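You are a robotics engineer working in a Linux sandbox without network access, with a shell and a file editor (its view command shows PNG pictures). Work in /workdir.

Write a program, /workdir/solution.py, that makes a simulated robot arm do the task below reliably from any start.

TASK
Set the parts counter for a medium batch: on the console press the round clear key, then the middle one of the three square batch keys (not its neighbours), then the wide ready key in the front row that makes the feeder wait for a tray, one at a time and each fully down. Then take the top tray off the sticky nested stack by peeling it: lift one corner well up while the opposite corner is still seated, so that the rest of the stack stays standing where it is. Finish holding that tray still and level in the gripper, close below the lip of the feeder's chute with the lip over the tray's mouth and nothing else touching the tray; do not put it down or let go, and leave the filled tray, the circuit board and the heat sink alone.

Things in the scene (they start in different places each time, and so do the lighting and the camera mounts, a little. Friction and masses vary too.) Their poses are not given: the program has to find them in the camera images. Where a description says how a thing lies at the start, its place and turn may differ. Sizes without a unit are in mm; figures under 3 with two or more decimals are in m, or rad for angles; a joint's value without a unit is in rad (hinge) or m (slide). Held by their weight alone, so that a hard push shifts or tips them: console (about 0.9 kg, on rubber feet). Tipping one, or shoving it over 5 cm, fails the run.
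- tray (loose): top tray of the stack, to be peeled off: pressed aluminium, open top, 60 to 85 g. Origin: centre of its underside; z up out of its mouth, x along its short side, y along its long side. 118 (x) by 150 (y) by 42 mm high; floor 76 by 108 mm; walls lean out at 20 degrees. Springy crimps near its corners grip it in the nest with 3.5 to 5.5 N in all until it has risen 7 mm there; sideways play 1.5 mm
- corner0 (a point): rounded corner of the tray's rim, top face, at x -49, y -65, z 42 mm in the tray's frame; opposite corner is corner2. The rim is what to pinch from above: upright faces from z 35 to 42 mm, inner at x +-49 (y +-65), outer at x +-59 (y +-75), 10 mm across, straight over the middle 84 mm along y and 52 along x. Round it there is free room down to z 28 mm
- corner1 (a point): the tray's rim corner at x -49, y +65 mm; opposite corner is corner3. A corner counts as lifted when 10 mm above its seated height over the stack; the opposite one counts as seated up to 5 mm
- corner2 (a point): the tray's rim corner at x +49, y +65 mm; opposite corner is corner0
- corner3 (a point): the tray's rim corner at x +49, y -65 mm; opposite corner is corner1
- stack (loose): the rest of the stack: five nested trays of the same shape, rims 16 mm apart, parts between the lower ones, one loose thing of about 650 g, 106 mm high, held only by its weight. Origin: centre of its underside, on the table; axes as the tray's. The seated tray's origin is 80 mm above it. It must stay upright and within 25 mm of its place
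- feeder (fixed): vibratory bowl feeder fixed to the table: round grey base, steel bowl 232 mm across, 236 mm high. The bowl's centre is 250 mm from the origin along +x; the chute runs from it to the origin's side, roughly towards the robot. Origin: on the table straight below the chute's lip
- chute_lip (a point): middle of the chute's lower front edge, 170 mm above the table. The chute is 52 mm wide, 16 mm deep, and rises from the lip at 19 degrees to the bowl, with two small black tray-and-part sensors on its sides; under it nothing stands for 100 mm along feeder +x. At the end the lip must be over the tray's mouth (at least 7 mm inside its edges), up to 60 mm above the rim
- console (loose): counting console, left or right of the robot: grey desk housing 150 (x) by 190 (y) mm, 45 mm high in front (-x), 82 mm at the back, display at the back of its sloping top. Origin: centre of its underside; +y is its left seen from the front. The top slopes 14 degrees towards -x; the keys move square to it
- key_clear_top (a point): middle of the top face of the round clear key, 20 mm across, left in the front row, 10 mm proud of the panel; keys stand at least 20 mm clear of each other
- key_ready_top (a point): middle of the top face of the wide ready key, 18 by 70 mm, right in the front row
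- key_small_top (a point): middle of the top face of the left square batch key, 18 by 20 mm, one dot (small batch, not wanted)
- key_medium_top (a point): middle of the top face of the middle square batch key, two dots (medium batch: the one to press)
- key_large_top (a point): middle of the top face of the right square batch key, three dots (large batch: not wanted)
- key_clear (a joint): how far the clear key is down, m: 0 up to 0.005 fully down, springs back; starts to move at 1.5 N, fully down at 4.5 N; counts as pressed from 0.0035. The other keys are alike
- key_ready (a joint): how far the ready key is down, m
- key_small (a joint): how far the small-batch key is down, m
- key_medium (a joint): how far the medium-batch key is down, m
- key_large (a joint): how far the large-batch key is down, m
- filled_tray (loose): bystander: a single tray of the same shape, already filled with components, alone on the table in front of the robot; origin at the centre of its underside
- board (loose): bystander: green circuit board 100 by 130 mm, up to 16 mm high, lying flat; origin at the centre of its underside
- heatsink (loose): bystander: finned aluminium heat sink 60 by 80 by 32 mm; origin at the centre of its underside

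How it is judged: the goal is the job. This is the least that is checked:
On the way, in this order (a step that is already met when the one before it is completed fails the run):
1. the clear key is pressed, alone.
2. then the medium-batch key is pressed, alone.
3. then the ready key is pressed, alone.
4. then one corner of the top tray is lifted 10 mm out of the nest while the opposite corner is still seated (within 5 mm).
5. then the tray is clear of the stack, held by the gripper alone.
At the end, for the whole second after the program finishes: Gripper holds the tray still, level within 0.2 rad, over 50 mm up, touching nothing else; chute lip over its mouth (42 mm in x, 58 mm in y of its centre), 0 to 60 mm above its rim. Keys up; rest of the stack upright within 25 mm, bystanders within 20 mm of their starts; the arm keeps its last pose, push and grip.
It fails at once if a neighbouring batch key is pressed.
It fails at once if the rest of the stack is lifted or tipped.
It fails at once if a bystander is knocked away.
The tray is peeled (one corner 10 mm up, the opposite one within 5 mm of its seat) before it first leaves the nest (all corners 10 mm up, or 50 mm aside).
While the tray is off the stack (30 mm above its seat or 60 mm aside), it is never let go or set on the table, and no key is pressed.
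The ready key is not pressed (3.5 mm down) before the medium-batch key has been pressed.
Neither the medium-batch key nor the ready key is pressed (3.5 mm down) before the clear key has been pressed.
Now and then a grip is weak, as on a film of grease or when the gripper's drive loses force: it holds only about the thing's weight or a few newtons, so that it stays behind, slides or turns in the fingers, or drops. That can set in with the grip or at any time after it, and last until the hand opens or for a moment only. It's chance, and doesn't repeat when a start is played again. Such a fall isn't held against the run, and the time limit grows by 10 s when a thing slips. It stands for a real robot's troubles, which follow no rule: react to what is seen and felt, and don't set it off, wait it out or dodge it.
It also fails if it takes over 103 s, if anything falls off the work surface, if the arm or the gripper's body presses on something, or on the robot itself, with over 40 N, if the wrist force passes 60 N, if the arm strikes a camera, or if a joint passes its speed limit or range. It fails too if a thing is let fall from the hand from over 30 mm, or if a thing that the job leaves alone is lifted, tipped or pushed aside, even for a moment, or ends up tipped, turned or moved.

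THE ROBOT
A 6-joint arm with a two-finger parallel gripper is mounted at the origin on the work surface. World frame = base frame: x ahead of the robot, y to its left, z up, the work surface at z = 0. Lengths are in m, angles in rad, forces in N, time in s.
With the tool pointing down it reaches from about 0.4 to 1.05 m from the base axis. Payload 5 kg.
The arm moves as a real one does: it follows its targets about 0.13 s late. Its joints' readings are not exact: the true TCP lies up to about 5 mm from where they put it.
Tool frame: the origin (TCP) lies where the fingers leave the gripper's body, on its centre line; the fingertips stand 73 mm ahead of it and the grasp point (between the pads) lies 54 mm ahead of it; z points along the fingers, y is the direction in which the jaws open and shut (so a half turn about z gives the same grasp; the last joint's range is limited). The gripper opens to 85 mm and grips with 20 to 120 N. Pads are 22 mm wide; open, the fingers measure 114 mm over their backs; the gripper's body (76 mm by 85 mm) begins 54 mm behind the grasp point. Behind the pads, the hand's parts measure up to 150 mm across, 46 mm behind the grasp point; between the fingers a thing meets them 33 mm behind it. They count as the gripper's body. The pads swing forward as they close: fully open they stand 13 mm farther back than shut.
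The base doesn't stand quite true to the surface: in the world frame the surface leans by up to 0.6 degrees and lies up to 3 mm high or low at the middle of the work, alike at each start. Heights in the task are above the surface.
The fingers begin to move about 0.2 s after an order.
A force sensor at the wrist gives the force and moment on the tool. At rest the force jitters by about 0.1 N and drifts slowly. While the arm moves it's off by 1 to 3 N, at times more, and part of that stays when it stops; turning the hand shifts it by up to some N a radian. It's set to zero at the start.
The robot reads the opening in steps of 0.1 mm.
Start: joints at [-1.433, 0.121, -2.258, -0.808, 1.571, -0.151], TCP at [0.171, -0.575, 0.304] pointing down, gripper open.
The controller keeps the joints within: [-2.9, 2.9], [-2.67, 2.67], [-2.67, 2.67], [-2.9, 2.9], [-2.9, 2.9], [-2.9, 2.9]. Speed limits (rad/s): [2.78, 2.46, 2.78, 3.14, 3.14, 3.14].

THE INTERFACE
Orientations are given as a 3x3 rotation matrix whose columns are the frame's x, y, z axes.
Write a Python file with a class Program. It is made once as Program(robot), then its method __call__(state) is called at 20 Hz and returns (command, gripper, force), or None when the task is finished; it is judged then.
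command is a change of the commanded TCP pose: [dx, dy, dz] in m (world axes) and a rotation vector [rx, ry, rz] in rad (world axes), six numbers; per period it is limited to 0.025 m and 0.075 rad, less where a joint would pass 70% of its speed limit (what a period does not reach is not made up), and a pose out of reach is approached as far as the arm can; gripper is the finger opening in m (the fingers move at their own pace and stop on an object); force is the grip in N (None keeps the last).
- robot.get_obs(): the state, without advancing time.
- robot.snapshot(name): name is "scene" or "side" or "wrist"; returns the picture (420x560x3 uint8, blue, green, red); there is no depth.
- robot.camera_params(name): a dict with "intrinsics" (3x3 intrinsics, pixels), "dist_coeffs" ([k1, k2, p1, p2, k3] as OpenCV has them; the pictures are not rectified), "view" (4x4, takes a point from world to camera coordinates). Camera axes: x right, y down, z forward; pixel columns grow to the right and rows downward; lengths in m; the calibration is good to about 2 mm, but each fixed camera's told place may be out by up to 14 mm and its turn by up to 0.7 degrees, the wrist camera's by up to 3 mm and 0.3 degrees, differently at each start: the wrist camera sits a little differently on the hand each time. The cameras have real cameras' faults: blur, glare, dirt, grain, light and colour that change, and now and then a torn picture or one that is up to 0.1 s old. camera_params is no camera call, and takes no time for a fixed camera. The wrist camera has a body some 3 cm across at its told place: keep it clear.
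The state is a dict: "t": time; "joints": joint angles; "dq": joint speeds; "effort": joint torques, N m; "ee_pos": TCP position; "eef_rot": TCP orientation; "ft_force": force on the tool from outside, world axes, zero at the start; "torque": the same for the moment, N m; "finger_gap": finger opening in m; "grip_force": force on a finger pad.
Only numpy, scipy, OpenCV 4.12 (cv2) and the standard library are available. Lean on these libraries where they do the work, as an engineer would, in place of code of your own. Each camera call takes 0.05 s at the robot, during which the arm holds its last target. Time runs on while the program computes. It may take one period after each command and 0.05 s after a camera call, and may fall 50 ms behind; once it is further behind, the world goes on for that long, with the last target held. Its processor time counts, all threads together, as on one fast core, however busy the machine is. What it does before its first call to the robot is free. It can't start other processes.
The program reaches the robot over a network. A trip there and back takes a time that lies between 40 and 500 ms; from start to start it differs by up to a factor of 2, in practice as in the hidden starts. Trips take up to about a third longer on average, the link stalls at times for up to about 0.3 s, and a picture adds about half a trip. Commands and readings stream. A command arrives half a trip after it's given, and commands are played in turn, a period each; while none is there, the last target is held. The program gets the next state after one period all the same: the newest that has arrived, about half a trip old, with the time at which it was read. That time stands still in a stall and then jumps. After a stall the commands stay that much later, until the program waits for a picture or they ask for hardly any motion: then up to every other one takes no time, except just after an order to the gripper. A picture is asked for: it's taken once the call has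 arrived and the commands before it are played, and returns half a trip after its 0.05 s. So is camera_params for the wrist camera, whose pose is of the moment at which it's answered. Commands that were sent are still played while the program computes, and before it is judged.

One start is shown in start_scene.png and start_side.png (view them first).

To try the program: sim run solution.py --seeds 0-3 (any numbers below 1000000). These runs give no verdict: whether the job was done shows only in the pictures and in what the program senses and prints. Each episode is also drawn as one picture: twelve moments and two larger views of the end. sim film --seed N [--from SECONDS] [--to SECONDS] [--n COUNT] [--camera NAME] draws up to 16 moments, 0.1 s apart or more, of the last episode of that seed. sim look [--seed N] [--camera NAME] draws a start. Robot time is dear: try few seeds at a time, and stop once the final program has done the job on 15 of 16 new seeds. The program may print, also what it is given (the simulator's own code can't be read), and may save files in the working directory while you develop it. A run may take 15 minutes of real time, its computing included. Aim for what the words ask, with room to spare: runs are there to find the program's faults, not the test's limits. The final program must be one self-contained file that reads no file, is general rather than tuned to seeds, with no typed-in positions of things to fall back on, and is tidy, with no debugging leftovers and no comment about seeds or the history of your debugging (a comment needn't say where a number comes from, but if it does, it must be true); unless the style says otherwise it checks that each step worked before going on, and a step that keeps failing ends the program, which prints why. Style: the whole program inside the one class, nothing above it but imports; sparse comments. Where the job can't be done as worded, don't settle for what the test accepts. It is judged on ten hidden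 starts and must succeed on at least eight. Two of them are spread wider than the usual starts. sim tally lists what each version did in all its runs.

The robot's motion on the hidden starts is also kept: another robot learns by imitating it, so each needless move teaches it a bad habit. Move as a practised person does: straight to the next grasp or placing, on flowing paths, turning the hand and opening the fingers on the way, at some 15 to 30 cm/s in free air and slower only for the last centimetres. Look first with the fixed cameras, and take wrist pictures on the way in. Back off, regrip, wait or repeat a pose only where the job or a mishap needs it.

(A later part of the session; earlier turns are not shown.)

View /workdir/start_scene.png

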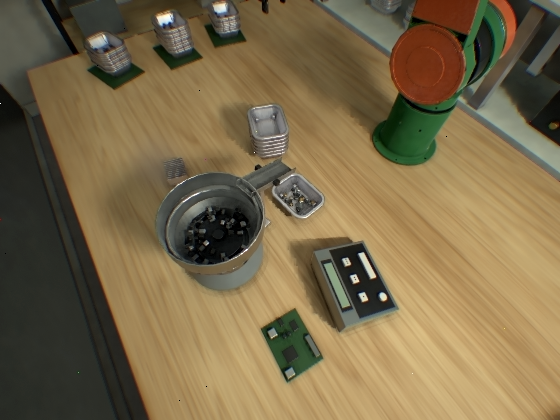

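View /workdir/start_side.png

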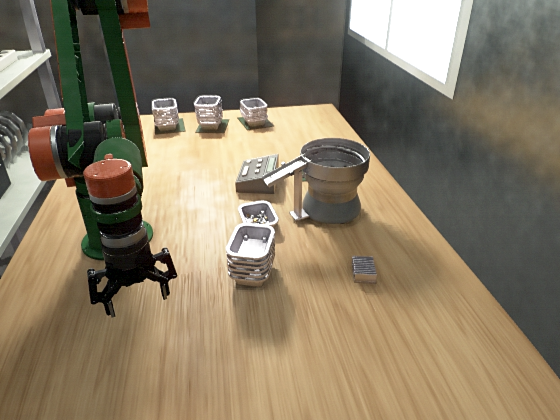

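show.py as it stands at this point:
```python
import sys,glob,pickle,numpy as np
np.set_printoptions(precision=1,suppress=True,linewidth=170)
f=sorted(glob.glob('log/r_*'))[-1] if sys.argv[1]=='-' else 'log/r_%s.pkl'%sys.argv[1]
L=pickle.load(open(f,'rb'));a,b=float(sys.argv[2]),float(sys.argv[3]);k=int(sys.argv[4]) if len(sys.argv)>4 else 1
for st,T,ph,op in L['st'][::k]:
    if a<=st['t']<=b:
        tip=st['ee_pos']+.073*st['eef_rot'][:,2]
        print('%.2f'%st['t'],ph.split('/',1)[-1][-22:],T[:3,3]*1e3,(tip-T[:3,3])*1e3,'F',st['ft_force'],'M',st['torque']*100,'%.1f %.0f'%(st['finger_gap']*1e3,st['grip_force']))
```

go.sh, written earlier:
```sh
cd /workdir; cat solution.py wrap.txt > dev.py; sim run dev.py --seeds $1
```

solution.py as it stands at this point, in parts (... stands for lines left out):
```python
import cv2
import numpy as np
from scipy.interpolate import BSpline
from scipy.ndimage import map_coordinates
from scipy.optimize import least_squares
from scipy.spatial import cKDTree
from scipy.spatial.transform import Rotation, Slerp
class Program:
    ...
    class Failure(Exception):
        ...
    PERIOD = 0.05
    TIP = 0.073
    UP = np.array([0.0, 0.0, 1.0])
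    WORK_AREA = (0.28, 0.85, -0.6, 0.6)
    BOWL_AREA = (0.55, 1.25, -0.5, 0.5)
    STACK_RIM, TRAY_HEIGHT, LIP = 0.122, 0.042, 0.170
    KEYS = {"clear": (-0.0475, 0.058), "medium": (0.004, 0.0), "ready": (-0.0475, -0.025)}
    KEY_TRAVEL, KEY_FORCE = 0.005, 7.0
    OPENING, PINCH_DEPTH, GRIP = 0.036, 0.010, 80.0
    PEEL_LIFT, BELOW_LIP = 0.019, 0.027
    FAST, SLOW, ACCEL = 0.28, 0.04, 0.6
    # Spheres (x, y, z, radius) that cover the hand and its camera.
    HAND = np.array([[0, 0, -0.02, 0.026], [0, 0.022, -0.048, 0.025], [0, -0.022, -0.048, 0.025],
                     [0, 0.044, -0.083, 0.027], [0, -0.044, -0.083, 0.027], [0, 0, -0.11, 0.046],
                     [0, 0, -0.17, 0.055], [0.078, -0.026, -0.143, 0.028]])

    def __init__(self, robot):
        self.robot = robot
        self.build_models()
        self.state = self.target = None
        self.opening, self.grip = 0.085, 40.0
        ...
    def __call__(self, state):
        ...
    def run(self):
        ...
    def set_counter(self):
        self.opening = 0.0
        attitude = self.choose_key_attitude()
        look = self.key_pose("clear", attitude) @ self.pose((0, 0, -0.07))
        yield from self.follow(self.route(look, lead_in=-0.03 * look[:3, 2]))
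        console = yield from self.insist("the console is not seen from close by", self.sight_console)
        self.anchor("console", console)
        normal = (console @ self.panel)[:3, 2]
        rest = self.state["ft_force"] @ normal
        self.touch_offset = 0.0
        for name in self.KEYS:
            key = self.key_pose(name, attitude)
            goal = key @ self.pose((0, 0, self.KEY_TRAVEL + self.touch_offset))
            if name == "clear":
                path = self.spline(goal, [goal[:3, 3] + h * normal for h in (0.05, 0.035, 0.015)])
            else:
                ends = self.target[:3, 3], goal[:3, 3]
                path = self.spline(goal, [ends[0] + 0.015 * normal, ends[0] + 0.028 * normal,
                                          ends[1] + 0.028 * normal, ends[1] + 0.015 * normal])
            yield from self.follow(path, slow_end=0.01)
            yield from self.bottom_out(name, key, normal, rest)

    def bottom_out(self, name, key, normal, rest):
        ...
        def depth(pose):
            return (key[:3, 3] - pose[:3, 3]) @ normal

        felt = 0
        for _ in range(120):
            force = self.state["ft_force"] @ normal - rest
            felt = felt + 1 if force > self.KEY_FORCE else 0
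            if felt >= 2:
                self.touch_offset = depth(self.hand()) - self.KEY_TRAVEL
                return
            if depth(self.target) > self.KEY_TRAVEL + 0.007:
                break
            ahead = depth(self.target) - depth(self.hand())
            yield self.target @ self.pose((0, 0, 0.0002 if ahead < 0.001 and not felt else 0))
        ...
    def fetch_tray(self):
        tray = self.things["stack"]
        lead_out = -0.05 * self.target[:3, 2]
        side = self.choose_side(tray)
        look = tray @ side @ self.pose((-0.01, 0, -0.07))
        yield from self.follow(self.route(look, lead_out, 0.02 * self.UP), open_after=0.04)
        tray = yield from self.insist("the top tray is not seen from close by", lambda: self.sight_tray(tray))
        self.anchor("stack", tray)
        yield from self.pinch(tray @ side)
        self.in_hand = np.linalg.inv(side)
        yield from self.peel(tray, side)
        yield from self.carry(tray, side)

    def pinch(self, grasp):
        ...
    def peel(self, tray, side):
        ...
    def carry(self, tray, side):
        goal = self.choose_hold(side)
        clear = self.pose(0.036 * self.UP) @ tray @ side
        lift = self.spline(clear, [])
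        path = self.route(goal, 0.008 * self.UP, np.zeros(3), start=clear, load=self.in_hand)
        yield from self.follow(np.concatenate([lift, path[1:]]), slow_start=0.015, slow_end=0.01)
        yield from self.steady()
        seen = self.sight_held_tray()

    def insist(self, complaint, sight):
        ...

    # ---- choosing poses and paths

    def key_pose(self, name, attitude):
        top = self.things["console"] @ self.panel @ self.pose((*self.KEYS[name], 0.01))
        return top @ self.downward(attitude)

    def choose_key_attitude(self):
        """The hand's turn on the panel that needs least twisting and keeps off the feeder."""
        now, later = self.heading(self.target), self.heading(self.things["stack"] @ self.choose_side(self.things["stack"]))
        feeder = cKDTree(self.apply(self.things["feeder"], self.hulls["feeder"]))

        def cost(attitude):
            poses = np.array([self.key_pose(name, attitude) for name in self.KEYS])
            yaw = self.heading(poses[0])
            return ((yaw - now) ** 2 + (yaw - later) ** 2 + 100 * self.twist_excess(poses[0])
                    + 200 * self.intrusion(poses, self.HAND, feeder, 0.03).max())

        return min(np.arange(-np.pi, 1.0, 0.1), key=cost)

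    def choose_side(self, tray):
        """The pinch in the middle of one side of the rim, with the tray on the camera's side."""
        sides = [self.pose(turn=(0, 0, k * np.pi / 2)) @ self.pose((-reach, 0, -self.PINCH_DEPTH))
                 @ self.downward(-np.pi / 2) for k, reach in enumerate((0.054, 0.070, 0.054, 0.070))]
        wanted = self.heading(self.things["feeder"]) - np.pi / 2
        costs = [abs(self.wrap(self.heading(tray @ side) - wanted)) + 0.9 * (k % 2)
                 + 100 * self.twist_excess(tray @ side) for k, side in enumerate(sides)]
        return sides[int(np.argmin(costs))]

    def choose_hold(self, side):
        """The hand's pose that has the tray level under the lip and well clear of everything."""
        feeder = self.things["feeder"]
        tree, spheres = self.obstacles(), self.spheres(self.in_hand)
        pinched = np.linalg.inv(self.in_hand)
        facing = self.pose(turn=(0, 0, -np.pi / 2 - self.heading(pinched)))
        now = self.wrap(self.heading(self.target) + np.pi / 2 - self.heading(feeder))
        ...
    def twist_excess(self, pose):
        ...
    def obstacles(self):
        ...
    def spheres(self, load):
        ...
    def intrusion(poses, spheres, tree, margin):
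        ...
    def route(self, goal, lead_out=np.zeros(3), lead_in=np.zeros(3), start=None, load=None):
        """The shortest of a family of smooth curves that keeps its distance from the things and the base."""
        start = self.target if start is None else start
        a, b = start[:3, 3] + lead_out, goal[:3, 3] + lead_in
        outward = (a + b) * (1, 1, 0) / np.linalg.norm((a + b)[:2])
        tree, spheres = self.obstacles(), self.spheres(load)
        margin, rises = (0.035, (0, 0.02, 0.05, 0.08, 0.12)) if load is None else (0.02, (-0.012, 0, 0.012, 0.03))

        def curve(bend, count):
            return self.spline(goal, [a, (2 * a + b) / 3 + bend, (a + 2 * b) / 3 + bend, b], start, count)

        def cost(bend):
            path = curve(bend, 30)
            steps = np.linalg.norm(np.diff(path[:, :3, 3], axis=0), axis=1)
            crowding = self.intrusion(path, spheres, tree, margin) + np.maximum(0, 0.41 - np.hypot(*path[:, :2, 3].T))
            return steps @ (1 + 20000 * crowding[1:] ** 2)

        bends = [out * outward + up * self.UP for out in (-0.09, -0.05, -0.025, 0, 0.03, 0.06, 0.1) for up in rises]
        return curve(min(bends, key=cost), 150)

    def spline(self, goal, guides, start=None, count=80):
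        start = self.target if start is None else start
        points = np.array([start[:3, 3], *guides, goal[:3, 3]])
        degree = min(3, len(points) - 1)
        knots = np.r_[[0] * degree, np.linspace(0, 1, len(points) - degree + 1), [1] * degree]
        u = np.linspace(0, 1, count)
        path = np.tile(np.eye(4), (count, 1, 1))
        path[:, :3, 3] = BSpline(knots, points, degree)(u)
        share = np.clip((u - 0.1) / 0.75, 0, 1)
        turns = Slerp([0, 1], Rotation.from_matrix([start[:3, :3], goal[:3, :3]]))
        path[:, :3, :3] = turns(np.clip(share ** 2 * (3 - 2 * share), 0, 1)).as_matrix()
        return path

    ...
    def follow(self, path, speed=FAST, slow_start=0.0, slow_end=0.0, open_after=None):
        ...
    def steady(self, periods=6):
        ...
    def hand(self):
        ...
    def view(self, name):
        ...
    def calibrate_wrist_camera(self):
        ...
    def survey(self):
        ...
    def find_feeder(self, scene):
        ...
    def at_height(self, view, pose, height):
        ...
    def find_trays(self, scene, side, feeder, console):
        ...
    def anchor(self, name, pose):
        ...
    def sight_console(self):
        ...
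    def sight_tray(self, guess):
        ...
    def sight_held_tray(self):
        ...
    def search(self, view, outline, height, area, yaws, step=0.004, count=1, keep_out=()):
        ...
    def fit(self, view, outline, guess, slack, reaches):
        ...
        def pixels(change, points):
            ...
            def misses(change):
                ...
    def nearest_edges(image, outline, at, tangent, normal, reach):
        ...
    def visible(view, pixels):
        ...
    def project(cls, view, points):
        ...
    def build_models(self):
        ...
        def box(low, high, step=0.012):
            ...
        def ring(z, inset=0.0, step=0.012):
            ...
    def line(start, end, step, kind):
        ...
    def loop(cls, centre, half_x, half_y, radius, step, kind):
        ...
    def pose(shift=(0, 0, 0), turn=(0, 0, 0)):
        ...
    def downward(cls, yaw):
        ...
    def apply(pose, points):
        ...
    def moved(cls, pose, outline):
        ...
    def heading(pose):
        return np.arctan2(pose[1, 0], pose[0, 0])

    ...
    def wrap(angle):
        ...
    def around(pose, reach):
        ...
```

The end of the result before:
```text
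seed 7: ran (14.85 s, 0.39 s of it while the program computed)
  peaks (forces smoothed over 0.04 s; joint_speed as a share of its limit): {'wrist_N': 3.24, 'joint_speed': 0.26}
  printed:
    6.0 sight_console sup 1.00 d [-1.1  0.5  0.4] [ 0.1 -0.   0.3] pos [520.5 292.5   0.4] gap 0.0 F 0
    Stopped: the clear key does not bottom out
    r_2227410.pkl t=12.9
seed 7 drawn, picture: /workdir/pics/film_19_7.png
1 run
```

```bash
cd /workdir; python3 show.py - 4.8 9
```

```text
4.81 follow [428.2 273.1 156.7] [  57.9 -133.1   47.8] F [-0.6  0.7  1. ] M [-7.4 11.6  0.9] 0.0 0
4.86 follow [428.6 286.7 154.1] [  58.1 -132.8   49.1] F [-0.6 -0.4 -0.8] M [-8.3 11.6 -0.6] 0.0 0
4.90 follow [429.  299.  151.4] [  58.  -133.7   50.7] F [-1.  -1.2  0.1] M [-8.7 13.7 -0. ] 0.0 0
4.96 follow [429.4 309.8 148.5] [  58.  -128.4   51.8] F [-0.4 -0.1  1.2] M [-8.1 11.7 -0.7] 0.0 0
5.00 follow [429.9 319.1 145.5] [  57.8 -126.1   53.4] F [ 0.2 -0.   1.5] M [-8.2 13.4  0.2] 0.0 0
5.06 follow [430.4 326.6 142.3] [  57.6 -117.5   54.5] F [-0.9  0.  -0.4] M [-6.6 14.2  0.3] 0.0 0
5.12 follow [431.  332.4 139. ] [  57.3 -107.3   55.5] F [-0.2  0.2  0.7] M [-9.8 13.5 -1. ] 0.0 0
5.15 follow [431.7 336.3 135.6] [  56.9 -102.1   57.5] F [ 0.5 -1.5 -0.5] M [-9.8 14.2 -1.8] 0.0 0
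5.20 follow [432.3 338.3 132.7] [ 56.7 -90.7  58.4] F [ 0.1 -0.7  0.3] M [-7.  13.4 -0.9] 0.0 0
5.25 follow [432.7 338.9 130.9] [ 56.8 -78.5  57.7] F [ 0.9 -0.5  1.1] M [-6.1 12.9 -0.9] 0.0 0
5.29 follow [433.  339.1 129.8] [ 56.9 -68.9  56.5] F [-0.9 -0.7 -0.5] M [-4.8 12.  -0.5] 0.0 0
5.35 insist/steady [433.  339.1 129.8] [ 57.4 -56.8  53. ] F [-0.1 -1.  -0.6] M [-4.2 14.5 -0.3] 0.0 0
5.41 insist/steady [433.  339.1 129.8] [ 58.  -47.1  49.2] F [0.3 0.1 0.2] M [-3.5 12.3  0.3] 0.0 0
5.45 insist/steady [433.  339.1 129.8] [ 58.4 -41.6  46.4] F [0.2 0.8 0.3] M [-2.3 14.1  0.8] 0.0 0
5.49 insist/steady [433.  339.1 129.8] [ 58.8 -37.4  43.6] F [-0.4  0.7  0. ] M [-3.9 13.6  0.7] 0.0 0
5.52 insist/steady [433.  339.1 129.8] [ 59.1 -35.5  41.9] F [-0.2  1.   1.2] M [-3.  14.   1.7] 0.0 0
5.58 insist/steady [433.  339.1 129.8] [ 59.9 -32.8  37.6] F [-0.1  0.4 -0.6] M [-4.2 12.6  0.6] 0.0 0
5.66 follow [433.7 338.9 128.8] [ 59.9 -32.2  35.1] F [ 0.  -0.4 -0.6] M [-9.5 13.4 -1.6] 0.0 0
6.03 follow [434.6 338.5 127.3] [ 62.1 -31.7  39.5] F [-0.1 -0.3  0.3] M [-9.4 13.7 -0.2] 0.0 0
6.08 follow [436.5 337.8 124.2] [ 60.3 -31.   42.5] F [-0.3 -0.4  0.2] M [-8.2 13.2 -1. ] 0.0 0
6.12 follow [439.2 336.9 119.9] [ 57.6 -30.1  46.5] F [-0.2 -0.4  0.1] M [-8.8 12.6 -1.2] 0.0 0
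6.18 follow [442.5 335.8 114.1] [ 54.2 -29.   51.8] F [-0.2 -0.  -0.1] M [-7.8 13.7 -0.2] 0.0 0
6.22 follow [446.3 334.7 107. ] [ 50.4 -27.9  58.6] F [-0.4 -0.2  0.2] M [-7.7 14.  -0.2] 0.0 0
6.25 follow [449.7 334.1  98.7] [ 47.  -27.3  66.7] F [-0.5 -0.   0.4] M [-8.8 14.7  0. ] 0.0 0
6.30 follow [452.1 334.4  90.3] [ 45.2 -27.6  74.6] F [-1.  -0.3  0.8] M [-8.4 15.3 -1.1] 0.0 0
6.38 follow [453.9 334.9  82.5] [ 45.6 -28.6  80.4] F [-0.6 -0.2  0.8] M [-7.2 15.8 -0.7] 0.0 0
6.42 follow [455.5 335.3  76.2] [ 46.2 -29.6  84.6] F [-0.4  0.2  1.2] M [-6.9 15.5  0.3] 0.0 0
6.47 follow [456.6 335.6  71.3] [ 47.5 -30.6  86.3] F [-0.4  0.2  1.2] M [-7.9 15.1  0.9] 0.0 0
6.52 follow [457.4 335.8  67.9] [ 50.1 -31.8  84.3] F [-0.8 -0.3  1.1] M [-9.3 13.  -0.5] 0.0 0
6.58 follow [458.  336.   65.7] [ 54.2 -33.   76.8] F [-0.1 -0.4  0.9] M [-10.1  11.   -0. ] 0.0 0
6.62 follow [458.4 336.1  63.8] [ 56.2 -33.6  71.4] F [ 1.  -1.6  1.6] M [-10.    9.8  -1.2] 0.0 0
6.69 follow [458.9 336.2  61.9] [ 58.2 -34.1  60.5] F [ 0.2 -0.4 -0.4] M [-8.  12.5 -0.8] 0.0 0
6.73 follow [459.3 336.3  59.9] [ 58.5 -34.3  54.6] F [-1.2 -1.5 -0.1] M [-9.9 11.9 -0.4] 0.0 0
6.78 follow [459.7 336.4  58.3] [ 58.6 -34.4  48. ] F [ 0.1 -1.  -0.5] M [-8.2 13.1 -0.1] 0.0 0
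6.83 follow [459.9 336.5  57.4] [ 58.6 -34.5  42.7] F [ 0.  -0.9 -1.3] M [-9.2 13.4 -0.6] 0.0 0
6.88 bottom_out/bottom_out [459.9 336.5  57.4] [ 58.9 -34.3  38.9] F [ 0.  -0.7 -1. ] M [-8.3 13.1  0.6] 0.0 0
6.93 bottom_out/bottom_out [459.9 336.5  57.4] [ 59.5 -34.   37.6] F [-0.6 -0.7 -0.6] M [-8.6 14.6 -2.3] 0.0 0
6.98 bottom_out/bottom_out [459.9 336.5  57.4] [ 60.6 -33.5  38.2] F [-0.4 -0.6  0.5] M [-9.1 13.4 -0.9] 0.0 0
7.03 bottom_out/bottom_out [459.9 336.5  57.4] [ 62.1 -32.9  39.5] F [-1.   0.3  0.5] M [-9.  14.9 -0.6] 0.0 0
7.09 bottom_out/bottom_out [459.9 336.5  57.4] [ 63.7 -32.2  40.5] F [-0.3 -0.3  0.4] M [-8.6 12.   0.4] 0.0 0
7.13 bottom_out/bottom_out [459.9 336.5  57.4] [ 64.4 -31.9  40.4] F [-0.2 -0.3  0.8] M [-9.4 12.1  0. ] 0.0 0
7.18 bottom_out/bottom_out [459.9 336.5  57.4] [ 64.7 -31.8  39.3] F [ 0.1 -0.5  0.6] M [-8.7 12.2 -0.9] 0.0 0
7.23 bottom_out/bottom_out [459.9 336.5  57.4] [ 64.5 -31.9  37.7] F [-0.6 -0.3  0.7] M [-7.4 13.3 -0.3] 0.0 0
7.28 bottom_out/bottom_out [459.9 336.5  57.4] [ 63.9 -32.1  36.3] F [ 0.1 -0.4  0.2] M [-9.  13.7 -1. ] 0.0 0
7.33 bottom_out/bottom_out [459.9 336.5  57.4] [ 63.6 -32.2  35.6] F [ 0.2 -0.2 -0.1] M [-8.6 14.6  1.3] 0.0 0
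7.36 bottom_out/bottom_out [459.9 336.5  57.4] [ 63.6 -32.2  35.4] F [ 0.1 -0.1 -0.1] M [-9.3 13.6  0. ] 0.0 0
7.41 bottom_out/bottom_out [459.9 336.5  57.4] [ 63.5 -32.2  35.3] F [-0.2 -0.2  0.6] M [-8.6 12.8 -0.8] 0.0 0
7.45 bottom_out/bottom_out [459.9 336.5  57.4] [ 63.6 -32.2  35.3] F [-0.1 -0.3  0.5] M [-7.2 12.1 -0.6] 0.0 0
7.53 bottom_out/bottom_out [459.9 336.5  57.4] [ 63.6 -32.2  35.4] F [-0.3 -0.1  0.2] M [-8.1 14.  -0.4] 0.0 0
7.59 bottom_out/bottom_out [459.9 336.5  57.4] [ 63.6 -32.2  35.4] F [-0.1 -0.2  0.5] M [-6.6 14.8  0.1] 0.0 0
7.64 bottom_out/bottom_out [459.9 336.5  57.4] [ 63.6 -32.2  35.4] F [0.1 0.  0.4] M [-8.  12.2 -0.9] 0.0 0
7.69 bottom_out/bottom_out [459.9 336.5  57.4] [ 63.6 -32.2  35.4] F [-0.1  0.1  0.3] M [-8.9 13.   0.4] 0.0 0
7.72 bottom_out/bottom_out [459.9 336.5  57.4] [ 63.6 -32.1  35.4] F [ 0.  -0.   0.3] M [-8.3 12.8 -0.1] 0.0 0
7.77 bottom_out/bottom_out [459.9 336.5  57.4] [ 63.6 -32.1  35.4] F [-0.1 -0.1  0.5] M [-8.4 12.9  0.3] 0.0 0
7.83 bottom_out/bottom_out [459.9 336.5  57.4] [ 63.6 -32.1  35.4] F [-0.1 -0.   0.5] M [-7.1 12.8 -0.6] 0.0 0
7.88 bottom_out/bottom_out [459.9 336.5  57.4] [ 63.6 -32.1  35.4] F [-0.2 -0.1  0.5] M [-9.4 12.7  1.7] 0.0 0
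7.94 bottom_out/bottom_out [459.9 336.5  57.4] [ 63.6 -32.1  35.4] F [ 0.1 -0.2  0.5] M [-7.7 12.7  1.3] 0.0 0
7.98 bottom_out/bottom_out [459.9 336.5  57.4] [ 63.6 -32.1  35.4] F [ 0.1 -0.3  0.3] M [-6.6 13.1 -1.6] 0.0 0
8.03 bottom_out/bottom_out [459.9 336.5  57.4] [ 63.6 -32.1  35.4] F [ 0.1 -0.3  0.7] M [-8.5 12.8  0.3] 0.0 0
8.08 bottom_out/bottom_out [459.9 336.5  57.4] [ 63.5 -32.2  35.3] F [ 0.  -0.3  0.6] M [-8.4 13.4  1.9] 0.0 0
8.13 bottom_out/bottom_out [459.9 336.5  57.4] [ 63.5 -32.2  35.2] F [-0.1 -0.2  0.5] M [-7.8 13.2 -1.1] 0.0 0
8.18 bottom_out/bottom_out [459.9 336.5  57.4] [ 63.5 -32.2  35.1] F [-0.1 -0.4  0.1] M [-8.8 12.9  1.9] 0.0 0
8.22 bottom_out/bottom_out [459.9 336.5  57.4] [ 63.4 -32.2  35.1] F [ 0.  -0.4  0.2] M [-8.2 12.6 -0.7] 0.0 0
8.28 bottom_out/bottom_out [459.9 336.5  57.4] [ 63.4 -32.2  35. ] F [-0.2 -0.5  0. ] M [-8.8 13.1  0.8] 0.0 0
8.32 bottom_out/bottom_out [459.9 336.5  57.4] [ 63.4 -32.2  35. ] F [-0.1 -0.4  0.2] M [-10.2  14.6  -0.2] 0.0 0
8.37 bottom_out/bottom_out [459.9 336.5  57.4] [ 63.4 -32.2  35. ] F [-0.1 -0.4  0.1] M [-8.4 13.2 -0.6] 0.0 0
8.43 bottom_out/bottom_out [459.9 336.5  57.4] [ 63.4 -32.2  35. ] F [-0.  -0.3  0.2] M [-8.4 13.3 -3.2] 0.0 0
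8.47 bottom_out/bottom_out [459.9 336.5  57.4] [ 63.4 -32.2  35. ] F [ 0.  -0.4  0.1] M [-8.9 13.9 -0.3] 0.0 0
8.53 bottom_out/bottom_out [459.9 336.5  57.4] [ 63.4 -32.2  35. ] F [-0.1 -0.3  0.2] M [-9.6 13.5 -2.2] 0.0 0
8.58 bottom_out/bottom_out [459.9 336.5  57.4] [ 63.4 -32.2  35. ] F [ 0.  -0.4  0.4] M [-9.4 13.6 -1. ] 0.0 0
8.64 bottom_out/bottom_out [459.9 336.5  57.4] [ 63.4 -32.2  35. ] F [ 0.  -0.4  0. ] M [-8.5 12.8 -0.5] 0.0 0
8.69 bottom_out/bottom_out [459.9 336.5  57.4] [ 63.4 -32.2  35. ] F [-0.1 -0.6  0.2] M [-9.2 13.8 -0.6] 0.0 0
8.73 bottom_out/bottom_out [459.9 336.5  57.4] [ 63.4 -32.2  35. ] F [-0.3 -0.6  0.3] M [-9.8 13.1 -0.3] 0.0 0
8.78 bottom_out/bottom_out [459.9 336.5  57.4] [ 63.4 -32.2  35. ] F [ 0.  -0.5  0.3] M [-9.3 13.5 -0.9] 0.0 0
8.83 bottom_out/bottom_out [459.9 336.5  57.4] [ 63.4 -32.2  35. ] F [-0.2 -0.3  0.2] M [-9.2 13.5 -1.1] 0.0 0
8.88 bottom_out/bottom_out [459.9 336.5  57.4] [ 63.4 -32.2  35. ] F [-0.2 -0.6  0.1] M [-9.3 13.1  0.2] 0.0 0
8.93 bottom_out/bottom_out [459.9 336.5  57.4] [ 63.4 -32.2  35. ] F [ 0.  -0.5  0.4] M [-9.8 12.1 -1.1] 0.0 0
8.99 bottom_out/bottom_out [459.9 336.5  57.4] [ 63.4 -32.2  35. ] F [-0.1 -0.5  0.1] M [-10.1  13.9  -1.1] 0.0 0
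```

```bash
cd /workdir; python3 show.py - 0 5 3; python3 -c "
import pickle,glob,numpy as np
from scipy.spatial.transform import Rotation as R
np.set_printoptions(precision=3,suppress=True)
L=pickle.load(open(sorted(glob.glob('log/r_*'))[-1],'rb'))
for st,T,ph,op in L['st'][:120:6]: print(st['t'],st['joints'],R.from_matrix(st['eef_rot']@T[:3,:3].T).as_rotvec())
"
```

```text
0.00 follow [ 171.2 -574.1  230.3] [-0.4 -0.6  0.1] F [0. 0. 0.] M [ 1.  -0.4 -1. ] 85.3 0
1.49 follow [ 177.4 -564.8  229.5] [ -6.5 -10.    1.1] F [0.2 0.  0.2] M [ 0.5 -0.1  1.6] 85.3 0
1.66 follow [ 190.7 -544.2  227.6] [-19.9 -30.7   3.1] F [-0.4 -0.2  0.2] M [0.9 2.  0.3] 85.3 0
1.80 follow [ 210.8 -512.4  224.8] [-37.3 -59.    5.8] F [-0.6 -1.9  0.8] M [-4.1  3.2 -0.9] 74.4 0
1.96 follow [ 232.7 -476.9  221.7] [-48.3 -77.2   6.5] F [ 0.6  0.  -1. ] M [-5.   2.8 -0.4] 51.6 0
2.09 follow [ 254.1 -441.1  218.6] [-54.5 -89.    7.9] F [-0.4 -1.2  0.6] M [-4.1  2.  -0.5] 30.9 0
2.24 follow [ 274.9 -405.1  215.5] [-54.  -90.9   8.5] F [-1.4  0.5  0. ] M [-0.5  1.4 -1.1] 7.2 0
2.41 follow [ 295.1 -368.7  212.3] [-50.  -87.6   8.7] F [ 0.2  1.8 -0.2] M [-0.2  2.   0.2] 0.0 0
2.55 follow [ 314.4 -331.9  209.2] [-49.5 -90.5   8.9] F [-0.6 -0.4  0.4] M [-0.5  2.3  0.1] 0.0 0
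2.71 follow [ 332.6 -294.6  206.1] [-46.2 -89.6   8.7] F [ 0.8 -1.   0.4] M [-0.9  0.9  0. ] 0.0 0
2.86 follow [ 349.4 -256.8  202.9] [-43.3 -91.    8.7] F [-0.  -0.  -0.4] M [-1.5  4.5 -1.4] 0.0 0
3.01 follow [ 364.5 -218.3  199.8] [-39.7 -92.6   8.8] F [-0.4 -1.2 -0.2] M [-0.1  5.7  0.2] 0.0 0
3.17 follow [ 377.9 -179.2  196.7] [-27.9 -98.9  14.8] F [ 1.6 -1.6  1.7] M [-10.3  -0.3  -0.4] 0.0 0
3.29 follow [ 389.3 -139.5  193.5] [ -19.2 -112.2   19.6] F [-0.2 -2.   0.1] M [-3.7  5.3  0.3] 0.0 0
3.47 follow [398.8 -99.2 190.4] [  -2.4 -113.6   24.9] F [-0.6 -0.7  0.1] M [-6.3  4.9 -0.4] 0.0 0
3.61 follow [406.5 -58.5 187.4] [   9.7 -121.7   30.5] F [-0.5 -0.2 -0.9] M [-5.7  7.3  0.3] 0.0 0
3.76 follow [412.5 -17.5 184.3] [  22.5 -126.5   35. ] F [-0.8 -0.6  0.8] M [-7.3  7.9 -0.3] 0.0 0
3.87 follow [417.1  23.8 181.3] [  30.  -140.7   38.7] F [-0.7 -0.4  0.4] M [-4.6  9.3 -0.8] 0.0 0
4.06 follow [420.4  65.3 178.2] [  44.6 -132.3   42. ] F [ 1.3  0.4 -0.9] M [-7.4 10.2 -0.8] 0.0 0
4.21 follow [422.9 106.9 175.1] [  52.8 -133.2   44.3] F [-0.7 -1.9 -0.6] M [-8.7 11.7 -0.6] 0.0 0
4.35 follow [424.8 148.5 171.6] [  57.6 -135.7   45.9] F [-0.  -0.5  0.4] M [-8.8 10.  -0.8] 0.0 0
4.50 follow [426.2 190.1 167.7] [  59.4 -135.6   46.7] F [-0.6 -0.2 -0.5] M [-7.7 11.1 -0.2] 0.0 0
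4.66 follow [427.2 231.7 162.9] [  57.4 -133.1   45.3] F [-0.7 -0.6 -1. ] M [-7.5 14.2 -0.4] 0.0 0
4.81 follow [428.2 273.1 156.7] [  57.9 -133.1   47.8] F [-0.6  0.7  1. ] M [-7.4 11.6  0.9] 0.0 0
4.96 follow [429.4 309.8 148.5] [  58.  -128.4   51.8] F [-0.4 -0.1  1.2] M [-8.1 11.7 -0.7] 0.0 0
0.0 [-1.433  0.121 -2.259 -0.808  1.571 -0.151] [-0.  0.  0.]
1.6583 [-1.433  0.121 -2.259 -0.808  1.571 -0.151] [-0.001 -0.     0.   ]
1.9583 [-1.405  0.092 -2.3   -0.82   1.571 -0.121] [-0.003  0.008  0.009]
2.2417 [-1.321  0.007 -2.407 -0.842  1.575 -0.032] [-0.01   0.021  0.028]
2.55 [-1.203 -0.091 -2.522 -0.861  1.592  0.106] [-0.014  0.028  0.039]
2.8583 [-1.068 -0.175 -2.62  -0.882  1.616  0.272] [-0.018  0.035  0.049]
3.1667 [-0.913 -0.228 -2.672 -0.895  1.643  0.467] [-0.018  0.042  0.056]
3.4667 [-0.747 -0.234 -2.673 -0.899  1.669  0.677] [-0.004  0.058  0.06 ]
3.7583 [-0.58  -0.214 -2.673 -0.944  1.69   0.89 ] [0.007 0.066 0.059]
4.0583 [-0.402 -0.163 -2.673 -1.031  1.699  1.112] [0.017 0.07  0.051]
4.35 [-0.223 -0.086 -2.673 -1.148  1.695  1.325] [0.026 0.066 0.042]
4.6583 [-0.032  0.019 -2.669 -1.282  1.674  1.541] [0.033 0.063 0.03 ]
4.9583 [ 0.149  0.136 -2.62  -1.378  1.643  1.735] [0.037 0.054 0.017]
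5.25 [ 0.308  0.254 -2.537 -1.425  1.611  1.892] [0.038 0.051 0.016]
5.5167 [ 0.386  0.352 -2.476 -1.464  1.596  1.966] [0.038 0.052 0.018]
6.1833 [ 0.389  0.383 -2.462 -1.483  1.593  1.975] [0.038 0.049 0.012]
6.4667 [ 0.381  0.424 -2.449 -1.516  1.593  1.966] [0.037 0.044 0.008]
6.7833 [ 0.366  0.602 -2.398 -1.629  1.598  1.95 ] [0.033 0.057 0.009]
7.0917 [ 0.366  0.645 -2.381 -1.667  1.599  1.947] [0.038 0.047 0.012]
7.3583 [ 0.366  0.659 -2.377 -1.673  1.6    1.947] [0.037 0.05  0.012]
```

```bash
cd /workdir; cat > kin.py <<'E'
import pickle,glob,numpy as np
from scipy.spatial.transform import Rotation as R
np.set_printoptions(precision=4,suppress=True)
S=[s[0] for f in glob.glob('log/r_*') for s in pickle.load(open(f,'rb'))['st']]+[s[0] for f in glob.glob('log/cal*') for s in pickle.load(open(f,'rb'))[0]]
A=[];b=[];E=[]
for s in S:
    q=s['joints'];R1=R.from_euler('z',q[0]).as_matrix();ry=lambda a:R1@R.from_euler('y',a).as_matrix()
    a2,a3,a4=q[1],q[1]-q[2],q[1]-q[2]+q[3]
    A.append(np.c_[R1,ry(a2)[:,[0,2]],ry(a3)[:,[0,2]],ry(a4)[:,[2]],s['eef_rot'][:,2]]);b.append(s['ee_pos']);E.append(np.r_[q[4]-np.pi/2,ry(a4).T@s['eef_rot'][:,2]])
A=np.vstack(A);b=np.concatenate(b);x=np.linalg.lstsq(A,b,rcond=None)[0];print(x,np.abs(A@x-b).max());print(np.array(E)[::150])
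E
python3 kin.py
```

```text
[-0.      0.0903  0.3491 -0.      0.4156 -0.      0.4133  0.2575  0.1589] 4.996003610813204e-16
[[ 0.      1.      0.     -0.    ]
 [ 0.029   0.9996  0.029  -0.    ]
 [-0.0009  1.     -0.0009 -0.    ]
 [ 0.0011  1.      0.0011 -0.    ]
 [-0.0011  1.     -0.0011 -0.    ]
 [ 0.0003  1.      0.0003  0.    ]
 [-0.0009  1.     -0.0009  0.    ]
 [ 0.0011  1.      0.0011 -0.    ]
 [-0.0011  1.     -0.0011 -0.    ]
 [ 0.0004  1.      0.0004  0.    ]]
```

```bash
cd /workdir; python3 - <<'E'
import re
s=open('solution.py').read()
def sub(name,new):
    global s
    m=re.search(r'(    @\w+\n)?    def %s\(.*?(?=\n\n    (def |@|# ----))'%name,s,re.S);assert m,name
    s=s[:m.start()]+new.strip('\n')+s[m.end():]
s=s.replace("[0, 0, -0.17, 0.055], [0.078","[0, 0, -0.17, 0.055], [0, 0, -0.235, 0.07], [0.078")
s=s.replace('''        look = self.key_pose("clear", attitude) @ self.pose((0, 0, -0.07))''','''        look = self.within_reach(self.key_pose("clear", attitude, 0.07))''')
s=s.replace("goal = key @ self.pose((0, 0, self.KEY_TRAVEL + self.touch_offset))","goal = self.key_pose(name, attitude, -self.KEY_TRAVEL - self.touch_offset + 0.0005)")
s=s.replace("yield self.target @ self.pose((0, 0, 0.0002 if ahead < 0.001 and not felt else 0))","yield self.pose(-normal * (0.0002 if ahead < 0.001 and not felt else 0)) @ self.target")
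s=s.replace("look = tray @ side @ self.pose((-0.01, 0, -0.07))","look = self.within_reach(tray @ side @ self.pose((-0.01, 0, -0.07)))")
sub('key_pose','''
    def key_pose(self, name, attitude, height=0.0):
        """The hand with the lowest corner of its fingertips `height` above a key."""
        top = self.things["console"] @ self.panel @ self.pose((*self.KEYS[name], 0.01 + height))
        pose = top @ attitude
        pose[:3, 3] += top[:3, 2] * (np.abs(attitude[2, :2]) @ (0.01, 0.007))
        return pose
''')
sub('choose_key_attitude','''
    def choose_key_attitude(self):
        """Square to the panel if the arm's reach allows, turned little and with the camera off the feeder."""
        stack, console = self.things["stack"], self.things["console"]
        now, later = self.heading(self.target), self.heading(stack @ self.choose_side(stack))
        feeder = cKDTree(self.apply(self.things["feeder"], self.hulls["feeder"]))
        sideways = np.cross(self.UP, console[:3, 3]) @ (console @ self.panel)[:3, :3] / np.linalg.norm(console[:3, 3])

        def cost(attitude):
            poses = np.array([self.key_pose(name, attitude, h) for name in self.KEYS for h in (0, 0.03)])
            yaw = self.heading(poses[0])
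            return (self.wrap(yaw - now) ** 2 + self.wrap(yaw - later) ** 2 + 10 * np.arccos(min(1, -attitude[2, 2]))
                    + 1000 * self.strain(poses, 0.015).max() + 200 * self.intrusion(poses, self.HAND, feeder, 0.03).max())

        return min((self.pose(turn=lean * sideways) @ self.downward(yaw)
                    for lean in (0, 0.1, 0.2, 0.3, 0.4) for yaw in np.arange(-np.pi, 1.0, 0.15)), key=cost)
''')
sub('choose_side','''
    def choose_side(self, tray):
        """The pinch in the middle of one side of the rim, with the tray on the camera's side of the hand."""
        sides = [self.pose(turn=(0, 0, k * np.pi / 2)) @ self.pose((-reach, 0, -self.PINCH_DEPTH))
                 @ self.downward(-np.pi / 2) for k, reach in enumerate((0.054, 0.070, 0.054, 0.070))]
        poses = tray @ np.array(sides)
        turns = np.abs(self.wrap(self.heading(poses) - self.heading(self.things["feeder"]) + np.pi / 2))
        feeder = cKDTree(self.apply(self.things["feeder"], self.hulls["feeder"]))
        costs = turns + (0, 0.9, 0, 0.9) + 1000 * self.strain(poses, 0.006) + 200 * self.intrusion(poses, self.HAND, feeder, 0.015)
        return sides[np.argmin(costs)]
''')
sub('choose_hold','''
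    def choose_hold(self):
        """The hand's pose that has the tray level under the lip, within reach and well clear of everything."""
        feeder, pinch = self.things["feeder"], np.linalg.inv(self.in_hand)
        facing = self.pose(turn=(0, 0, -np.pi / 2 - self.heading(pinch)))
        options = np.array([(x, y, yaw) for x in (0, -0.01, -0.02) for y in (-0.02, -0.01, 0, 0.01, 0.02)
                            for yaw in np.linspace(-1.6, 1.6, 21)])
        poses = np.array([feeder @ self.pose((x, y, self.LIP - self.BELOW_LIP), (0, 0, yaw)) @ facing @ pinch
                          for x, y, yaw in options])
        turns = self.wrap(self.heading(poses) - self.heading(self.target))
        costs = (25 * np.hypot(*options[:, :2].T) + 0.3 * options[:, 2] ** 2 + 0.3 * turns ** 2 + 1000 * self.strain(poses)
                 + 100 * self.intrusion(poses, self.spheres(self.in_hand), self.obstacles(), 0.018))
        return poses[np.argmin(costs)]
''')
sub('twist_excess','''
    def arm(self, poses):
        """The base joint, the last joint and the span from shoulder to wrist, for poses of the hand."""
        pointing = poses[..., :3, 2]
        x, y, z = np.moveaxis(poses[..., :3, 3] - (0.1589 + self.TIP) * pointing, -1, 0)
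        base = np.arctan2(y, x) - np.arcsin(0.0903 / np.maximum(np.hypot(x, y), 0.1))
        outward = np.cos(base), np.sin(base)
        pitch = np.arctan2(pointing[..., 0] * outward[0] + pointing[..., 1] * outward[1], -pointing[..., 2])
        radius = np.maximum(x * outward[0] + y * outward[1] - 0.2575 * np.cos(pitch), 0)
        return base, self.wrap(base - self.heading(poses)), np.hypot(radius, z - 0.2575 * np.sin(pitch) - 0.3491)

    def strain(self, poses, margin=0.0):
        """How far poses lie beyond the range of the elbow or of the last joint; zero within it."""
        _, twist, span = self.arm(poses)
        return np.maximum(0, 0.2 + margin - span) + np.maximum(0, span - 0.8) + 0.1 * np.maximum(0, np.abs(twist) - 2.7)

    def within_reach(self, pose):
        outward = self.pose(0.003 * pose[:3, 3] * (1, 1, 0) / np.linalg.norm(pose[:2, 3]))
        while self.arm(pose)[2] < 0.205:
            pose = outward @ pose
        return pose
''')
s=s.replace("self.choose_hold(side)","self.choose_hold()")
s=s.replace('''            crowding = self.intrusion(path, spheres, tree, margin) + np.maximum(0, 0.41 - np.hypot(*path[:, :2, 3].T))
            return steps @ (1 + 20000 * crowding[1:] ** 2)''','''            return steps @ (1 + 20000 * self.intrusion(path, spheres, tree, margin) ** 2 + 5000 * self.strain(path))[1:]''')
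s=s.replace("(-0.09, -0.05, -0.025, 0, 0.03, 0.06, 0.1)","(-0.09, -0.05, -0.025, 0, 0.02, 0.045, 0.075, 0.11, 0.15, 0.2)")
s=s.replace('''        turns = Slerp([0, 1], Rotation.from_matrix([start[:3, :3], goal[:3, :3]]))
        path[:, :3, :3] = turns(np.clip(share ** 2 * (3 - 2 * share), 0, 1)).as_matrix()
''','''        share = np.clip(share ** 2 * (3 - 2 * share), 0, 1)
        # The hand swings the way round that keeps the last joint in its range.
        base, twist, _ = self.arm(np.array([start, goal]))
        swing = np.diff(base - twist) * self.UP
        tilts = Slerp([0, 1], Rotation.from_matrix([start[:3, :3], (self.pose(turn=-swing) @ goal)[:3, :3]]))
        path[:, :3, :3] = (Rotation.from_rotvec(np.outer(share, swing)) * tilts(share)).as_matrix()
''')
s=s.replace("np.arctan2(pose[1, 0], pose[0, 0])","np.arctan2(pose[..., 1, 0], pose[..., 0, 0])")
open('solution.py','w').write(s)
E
bash go.sh 7; python3 show.py - 6 10
```

```text
seed 7: ran (15.38 s, 0.57 s of it while the program computed)
  peaks (forces smoothed over 0.04 s; joint_speed as a share of its limit): {'wrist_N': 4.39, 'joint_speed': 0.28}
  printed:
    6.4 sight_console sup 0.98 d [-1.2  0.3 -0.3] [ 0.  -0.1  0.1] pos [520.4 292.3  -0.3] gap 0.0 F 0
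    Stopped: the clear key does not bottom out
    r_2228399.pkl t=13.4
seed 7 drawn, picture: /workdir/pics/film_20_7.png
1 run
6.02 insist/steady [433.  339.1 129.8] [ 5.  -0.1  8.3] F [-0.3 -0.1  0.3] M [-2.5 17.4  0.6] 0.0 0
6.07 insist/steady [433.  339.1 129.8] [5.3 1.  5.5] F [-0.5  0.3 -0.4] M [-3.6 18.4  1.5] 0.0 0
6.12 follow [433.6 338.9 128.7] [5.1 1.4 4.8] F [-0.2 -0.8 -0.3] M [-6.2 16.7  0.1] 0.0 0
6.53 follow [434.6 338.5 127.2] [7.3 1.8 8.5] F [-0.4 -0.5  0.6] M [-5.6 14.9 -0.8] 0.0 0
6.59 follow [436.4 337.8 124.2] [ 5.4  2.4 11.1] F [-0.  -0.4  0.5] M [-6.4 14.9 -1.4] 0.0 0
6.64 follow [439.1 336.9 119.8] [ 2.6  3.3 15. ] F [ 0.5 -0.5  0.7] M [-7.1 12.7 -0.1] 0.0 0
6.71 follow [442.3 335.8 114. ] [-0.8  4.2 20.1] F [ 0.2 -0.   0.2] M [-6.8 15.7 -1.1] 0.0 0
6.75 follow [446.  334.7 106.8] [-4.5  5.3 27.1] F [-0.4 -0.5  0.2] M [-6.7 15.4 -0.1] 0.0 0
6.80 follow [449.5 334.1  98.5] [-7.6  5.9 35.1] F [-0.4 -0.6  0.5] M [-6.2 16.6 -0.6] 0.0 0
6.85 follow [451.9 334.4  90. ] [-9.1  5.5 43. ] F [-0.2 -0.7  0.5] M [-5.2 18.   1. ] 0.0 0
6.90 follow [453.8 334.9  82.2] [-9.7  4.7 49.6] F [-0.5 -0.2  0.6] M [-4.1 17.4 -0.3] 0.0 0
6.95 follow [455.3 335.3  75.9] [-9.3  3.8 53.8] F [-1.1 -0.3  0.9] M [-5.5 19.1  0.8] 0.0 0
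7.00 follow [456.5 335.6  71. ] [-7.9  2.8 55.4] F [-0.6 -0.4  0.9] M [-5.8 18.3  0.5] 0.0 0
7.05 follow [457.3 335.8  67.6] [-5.5  1.8 54. ] F [-1.5  0.1  1.7] M [-5.5 17.4 -0.9] 0.0 0
7.11 follow [457.8 335.9  65.5] [-1.9  0.7 48.5] F [ 0.  -0.1  1.1] M [-6.8 13.8 -2.8] 0.0 0
7.15 follow [458.3 336.   63.5] [ 0.3 -0.  43.5] F [-0.7 -1.1  1.5] M [-6.1 13.6 -1.3] 0.0 0
7.20 follow [458.7 336.2  61.6] [ 2.2 -0.6 36.1] F [-0.1 -1.1  0.9] M [-6.2 14.  -0.2] 0.0 0
7.25 follow [459.2 336.3  59.7] [ 3.1 -1.  28.2] F [-0.  -0.9  0.4] M [-6.6 14.9 -1.4] 0.0 0
7.30 follow [459.6 336.4  58. ] [ 3.4 -1.3 20.7] F [ 0.6 -0.5  0.6] M [-6.2 16.4 -0.2] 0.0 0
7.35 follow [459.8 336.4  57.1] [ 3.4 -1.6 14.2] F [ 0.9  0.4 -0.9] M [-6.3 17.  -0.1] 0.0 0
7.38 bottom_out/bottom_out [459.8 336.4  57.1] [ 3.5 -1.6 11.3] F [-0.5 -0.1 -0.3] M [-7.1 17.7 -0.8] 0.0 0
7.42 bottom_out/bottom_out [459.8 336.4  57.1] [ 3.8 -1.6  7.9] F [-0.6 -0.6 -0.9] M [-6.5 18.2 -0.9] 0.0 0
7.50 bottom_out/bottom_out [459.8 336.4  57.1] [ 5.  -0.8  6. ] F [-2.  -1.3  0.6] M [-18.4  39.2  -2.2] 0.0 1
7.55 bottom_out/bottom_out [459.8 336.4  57.1] [ 6.4 -0.   6.9] F [-0.5 -0.9  0.2] M [-6.  16.3 -1.2] 0.0 0
7.61 bottom_out/bottom_out [459.8 336.4  57.1] [8.  0.9 7.9] F [-0.1 -0.1  0.7] M [-5.1 14.7  0.4] 0.0 0
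7.66 bottom_out/bottom_out [459.8 336.4  57.1] [9.1 1.5 8.1] F [0.3 0.2 0.4] M [-5.5 13.8  0.8] 0.0 0
7.69 bottom_out/bottom_out [459.8 336.4  57.1] [9.4 1.7 7.8] F [0.  0.3 0.3] M [-5.1 17.1  0.8] 0.0 0
7.73 bottom_out/bottom_out [459.8 336.4  57.1] [9.6 1.7 7.1] F [0.6 0.2 1.8] M [4.1 2.9 1.9] -0.0 1
7.78 bottom_out/bottom_out [459.8 336.4  57.1] [9.4 1.6 6.2] F [1.5 0.4 2.1] M [  8.2 -14.6   0.9] -0.0 1
7.85 bottom_out/bottom_out [459.8 336.4  57.1] [9.  1.4 5.3] F [1.5 0.5 2.8] M [ 12.  -21.1   2.4] -0.0 1
7.90 bottom_out/bottom_out [459.8 336.4  57.1] [8.9 1.3 5. ] F [1.2 0.4 3. ] M [ 10.8 -24.    1.2] -0.0 1
7.96 bottom_out/bottom_out [459.8 336.4  57.1] [8.8 1.2 4.8] F [1.4 0.6 3.4] M [ 11.8 -26.6   0.8] -0.0 1
7.99 bottom_out/bottom_out [459.8 336.4  57.1] [8.8 1.2 4.8] F [1.2 0.2 3.6] M [ 12.6 -29.3   1.4] -0.0 1
8.04 bottom_out/bottom_out [459.8 336.4  57.1] [8.8 1.2 4.8] F [1.7 0.3 3.4] M [ 13.  -30.6   1.2] -0.0 1
8.10 bottom_out/bottom_out [459.8 336.4  57.1] [8.8 1.2 4.7] F [1.6 0.5 3.3] M [ 12.5 -30.2   1.4] -0.0 1
8.15 bottom_out/bottom_out [459.8 336.4  57.1] [8.7 1.2 4.6] F [1.3 0.4 3.3] M [ 12.3 -29.6   0.9] -0.0 1
8.20 bottom_out/bottom_out [459.8 336.4  57.1] [8.6 1.2 4.4] F [1.6 0.4 3.4] M [ 14.3 -31.5  -1.6] -0.0 1
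8.24 bottom_out/bottom_out [459.8 336.4  57.1] [8.6 1.1 4.3] F [1.7 0.  3.4] M [ 14.6 -34.4   1.2] -0.0 1
8.29 bottom_out/bottom_out [459.8 336.4  57.1] [8.5 1.1 4.2] F [ 1.9 -0.2  3.3] M [ 14.9 -36.5   1.7] -0.0 1
8.33 bottom_out/bottom_out [459.8 336.4  57.1] [8.5 1.1 4.1] F [1.9 0.2 3.7] M [ 15.6 -35.3   1. ] -0.0 1
8.38 bottom_out/bottom_out [459.8 336.4  57.1] [8.4 1.1 4. ] F [2.1 0.3 4. ] M [ 17.6 -37.8   1.9] -0.0 2
8.44 bottom_out/bottom_out [459.8 336.4  57.1] [8.4 1.  3.9] F [2.2 0.4 4. ] M [ 15.7 -38.1   1. ] -0.0 2
8.49 bottom_out/bottom_out [459.8 336.4  57.1] [8.4 1.  3.9] F [1.8 0.2 3.9] M [ 14.  -34.8   0. ] -0.0 2
8.54 bottom_out/bottom_out [459.8 336.4  57.1] [8.4 1.1 3.9] F [1.9 0.1 3.9] M [ 14.  -35.    0.1] -0.0 2
8.60 bottom_out/bottom_out [459.8 336.4  57.1] [8.4 1.1 3.9] F [ 1.8 -0.   3.9] M [ 14.2 -34.9   0.3] -0.0 2
8.66 bottom_out/bottom_out [459.8 336.4  57.1] [8.4 1.  3.9] F [2.  0.2 3.8] M [ 14.1 -37.8  -0.2] -0.0 2
8.71 bottom_out/bottom_out [459.8 336.4  57.1] [8.4 1.  3.9] F [1.8 0.2 3.8] M [ 14.8 -35.3   0.4] -0.0 2
8.75 bottom_out/bottom_out [459.8 336.4  57.1] [8.4 1.  3.9] F [1.8 0.2 3.9] M [ 13.5 -36.6  -0.2] -0.0 2
8.80 bottom_out/bottom_out [459.8 336.4  57.1] [8.4 1.  3.9] F [1.8 0.2 3.6] M [ 10.8 -35.7  -0.3] -0.0 2
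8.85 bottom_out/bottom_out [459.8 336.4  57.1] [8.4 1.  3.9] F [1.8 0.2 4. ] M [ 14.  -36.2   1.1] -0.0 2
8.90 bottom_out/bottom_out [459.8 336.4  57.1] [8.4 1.1 3.9] F [1.7 0.1 3.8] M [ 13.9 -35.7   2.1] -0.0 2
8.95 bottom_out/bottom_out [459.8 336.4  57.1] [8.4 1.1 3.9] F [ 1.8 -0.   3.9] M [ 13.5 -36.7   0.5] -0.0 2
9.01 bottom_out/bottom_out [459.8 336.4  57.1] [8.4 1.1 3.9] F [1.9 0.1 3.8] M [ 13.9 -36.1   0.5] -0.0 2
9.06 bottom_out/bottom_out [459.8 336.4  57.1] [8.4 1.  3.9] F [1.9 0.  3.9] M [ 12.7 -35.2  -0.2] -0.0 2
9.10 bottom_out/bottom_out [459.8 336.4  57.1] [8.4 1.  3.9] F [ 1.9 -0.   3.6] M [ 12.7 -35.2   2. ] -0.0 2
9.15 bottom_out/bottom_out [459.8 336.4  57.1] [8.4 1.1 3.9] F [ 1.9 -0.   3.8] M [ 14.  -35.2   0.6] -0.0 2
9.20 bottom_out/bottom_out [459.8 336.4  57.1] [8.4 1.  3.9] F [1.8 0.3 3.9] M [ 13.  -34.8   1. ] -0.0 2
9.24 bottom_out/bottom_out [459.8 336.4  57.1] [8.4 1.  3.9] F [1.9 0.  4.1] M [ 12.8 -36.1   0.3] -0.0 2
9.31 bottom_out/bottom_out [459.8 336.4  57.1] [8.4 1.1 3.9] F [1.8 0.  3.8] M [ 13.9 -36.6   0.3] -0.0 2
9.34 bottom_out/bottom_out [459.8 336.4  57.1] [8.4 1.  3.9] F [1.9 0.1 3.8] M [ 13.  -35.8   0.6] -0.0 2
9.40 bottom_out/bottom_out [459.8 336.4  57.1] [8.4 1.1 3.9] F [1.9 0.2 3.9] M [ 14.5 -37.7   2. ] -0.0 2
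9.45 bottom_out/bottom_out [459.8 336.4  57.1] [8.4 1.  3.9] F [1.7 0.3 3.8] M [ 15.9 -38.2   1.9] -0.0 2
9.49 bottom_out/bottom_out [459.8 336.4  57.1] [8.4 1.  3.9] F [2.1 0.3 4.2] M [ 15.4 -39.9   2. ] -0.0 2
9.54 bottom_out/bottom_out [459.8 336.4  57.1] [8.4 1.  3.8] F [1.8 0.3 4.1] M [ 16.8 -38.8  -0.1] -0.0 2
9.61 bottom_out/bottom_out [459.8 336.4  57.1] [8.4 1.  3.8] F [1.9 0.4 4. ] M [ 15.6 -38.8   1.2] -0.0 2
9.65 bottom_out/bottom_out [459.8 336.4  57.1] [8.4 1.  3.8] F [1.7 0.2 4.1] M [ 14.9 -37.2   1.2] -0.0 2
9.70 bottom_out/bottom_out [459.8 336.4  57.1] [8.4 1.  3.8] F [2.1 0.3 4.2] M [ 14.8 -37.4   2.9] -0.0 2
9.74 bottom_out/bottom_out [459.8 336.4  57.1] [8.4 1.  3.8] F [1.7 0.4 4.2] M [ 14.8 -36.3   1.6] -0.0 2
9.78 bottom_out/bottom_out [459.8 336.4  57.1] [8.4 1.  3.8] F [1.8 0.4 4.1] M [ 15.6 -37.    0.7] -0.0 2
9.81 bottom_out/bottom_out [459.8 336.4  57.1] [8.4 1.  3.8] F [2.  0.2 4. ] M [ 15.7 -37.4  -0.2] -0.0 2
9.91 bottom_out/bottom_out [459.8 336.4  57.1] [8.4 1.  3.8] F [1.8 0.5 4.3] M [ 15.1 -36.2   0.6] -0.0 2
9.96 bottom_out/bottom_out [459.8 336.4  57.1] [8.4 1.  3.8] F [1.9 0.2 4.3] M [ 16.3 -37.8   1.8] -0.0 2
```

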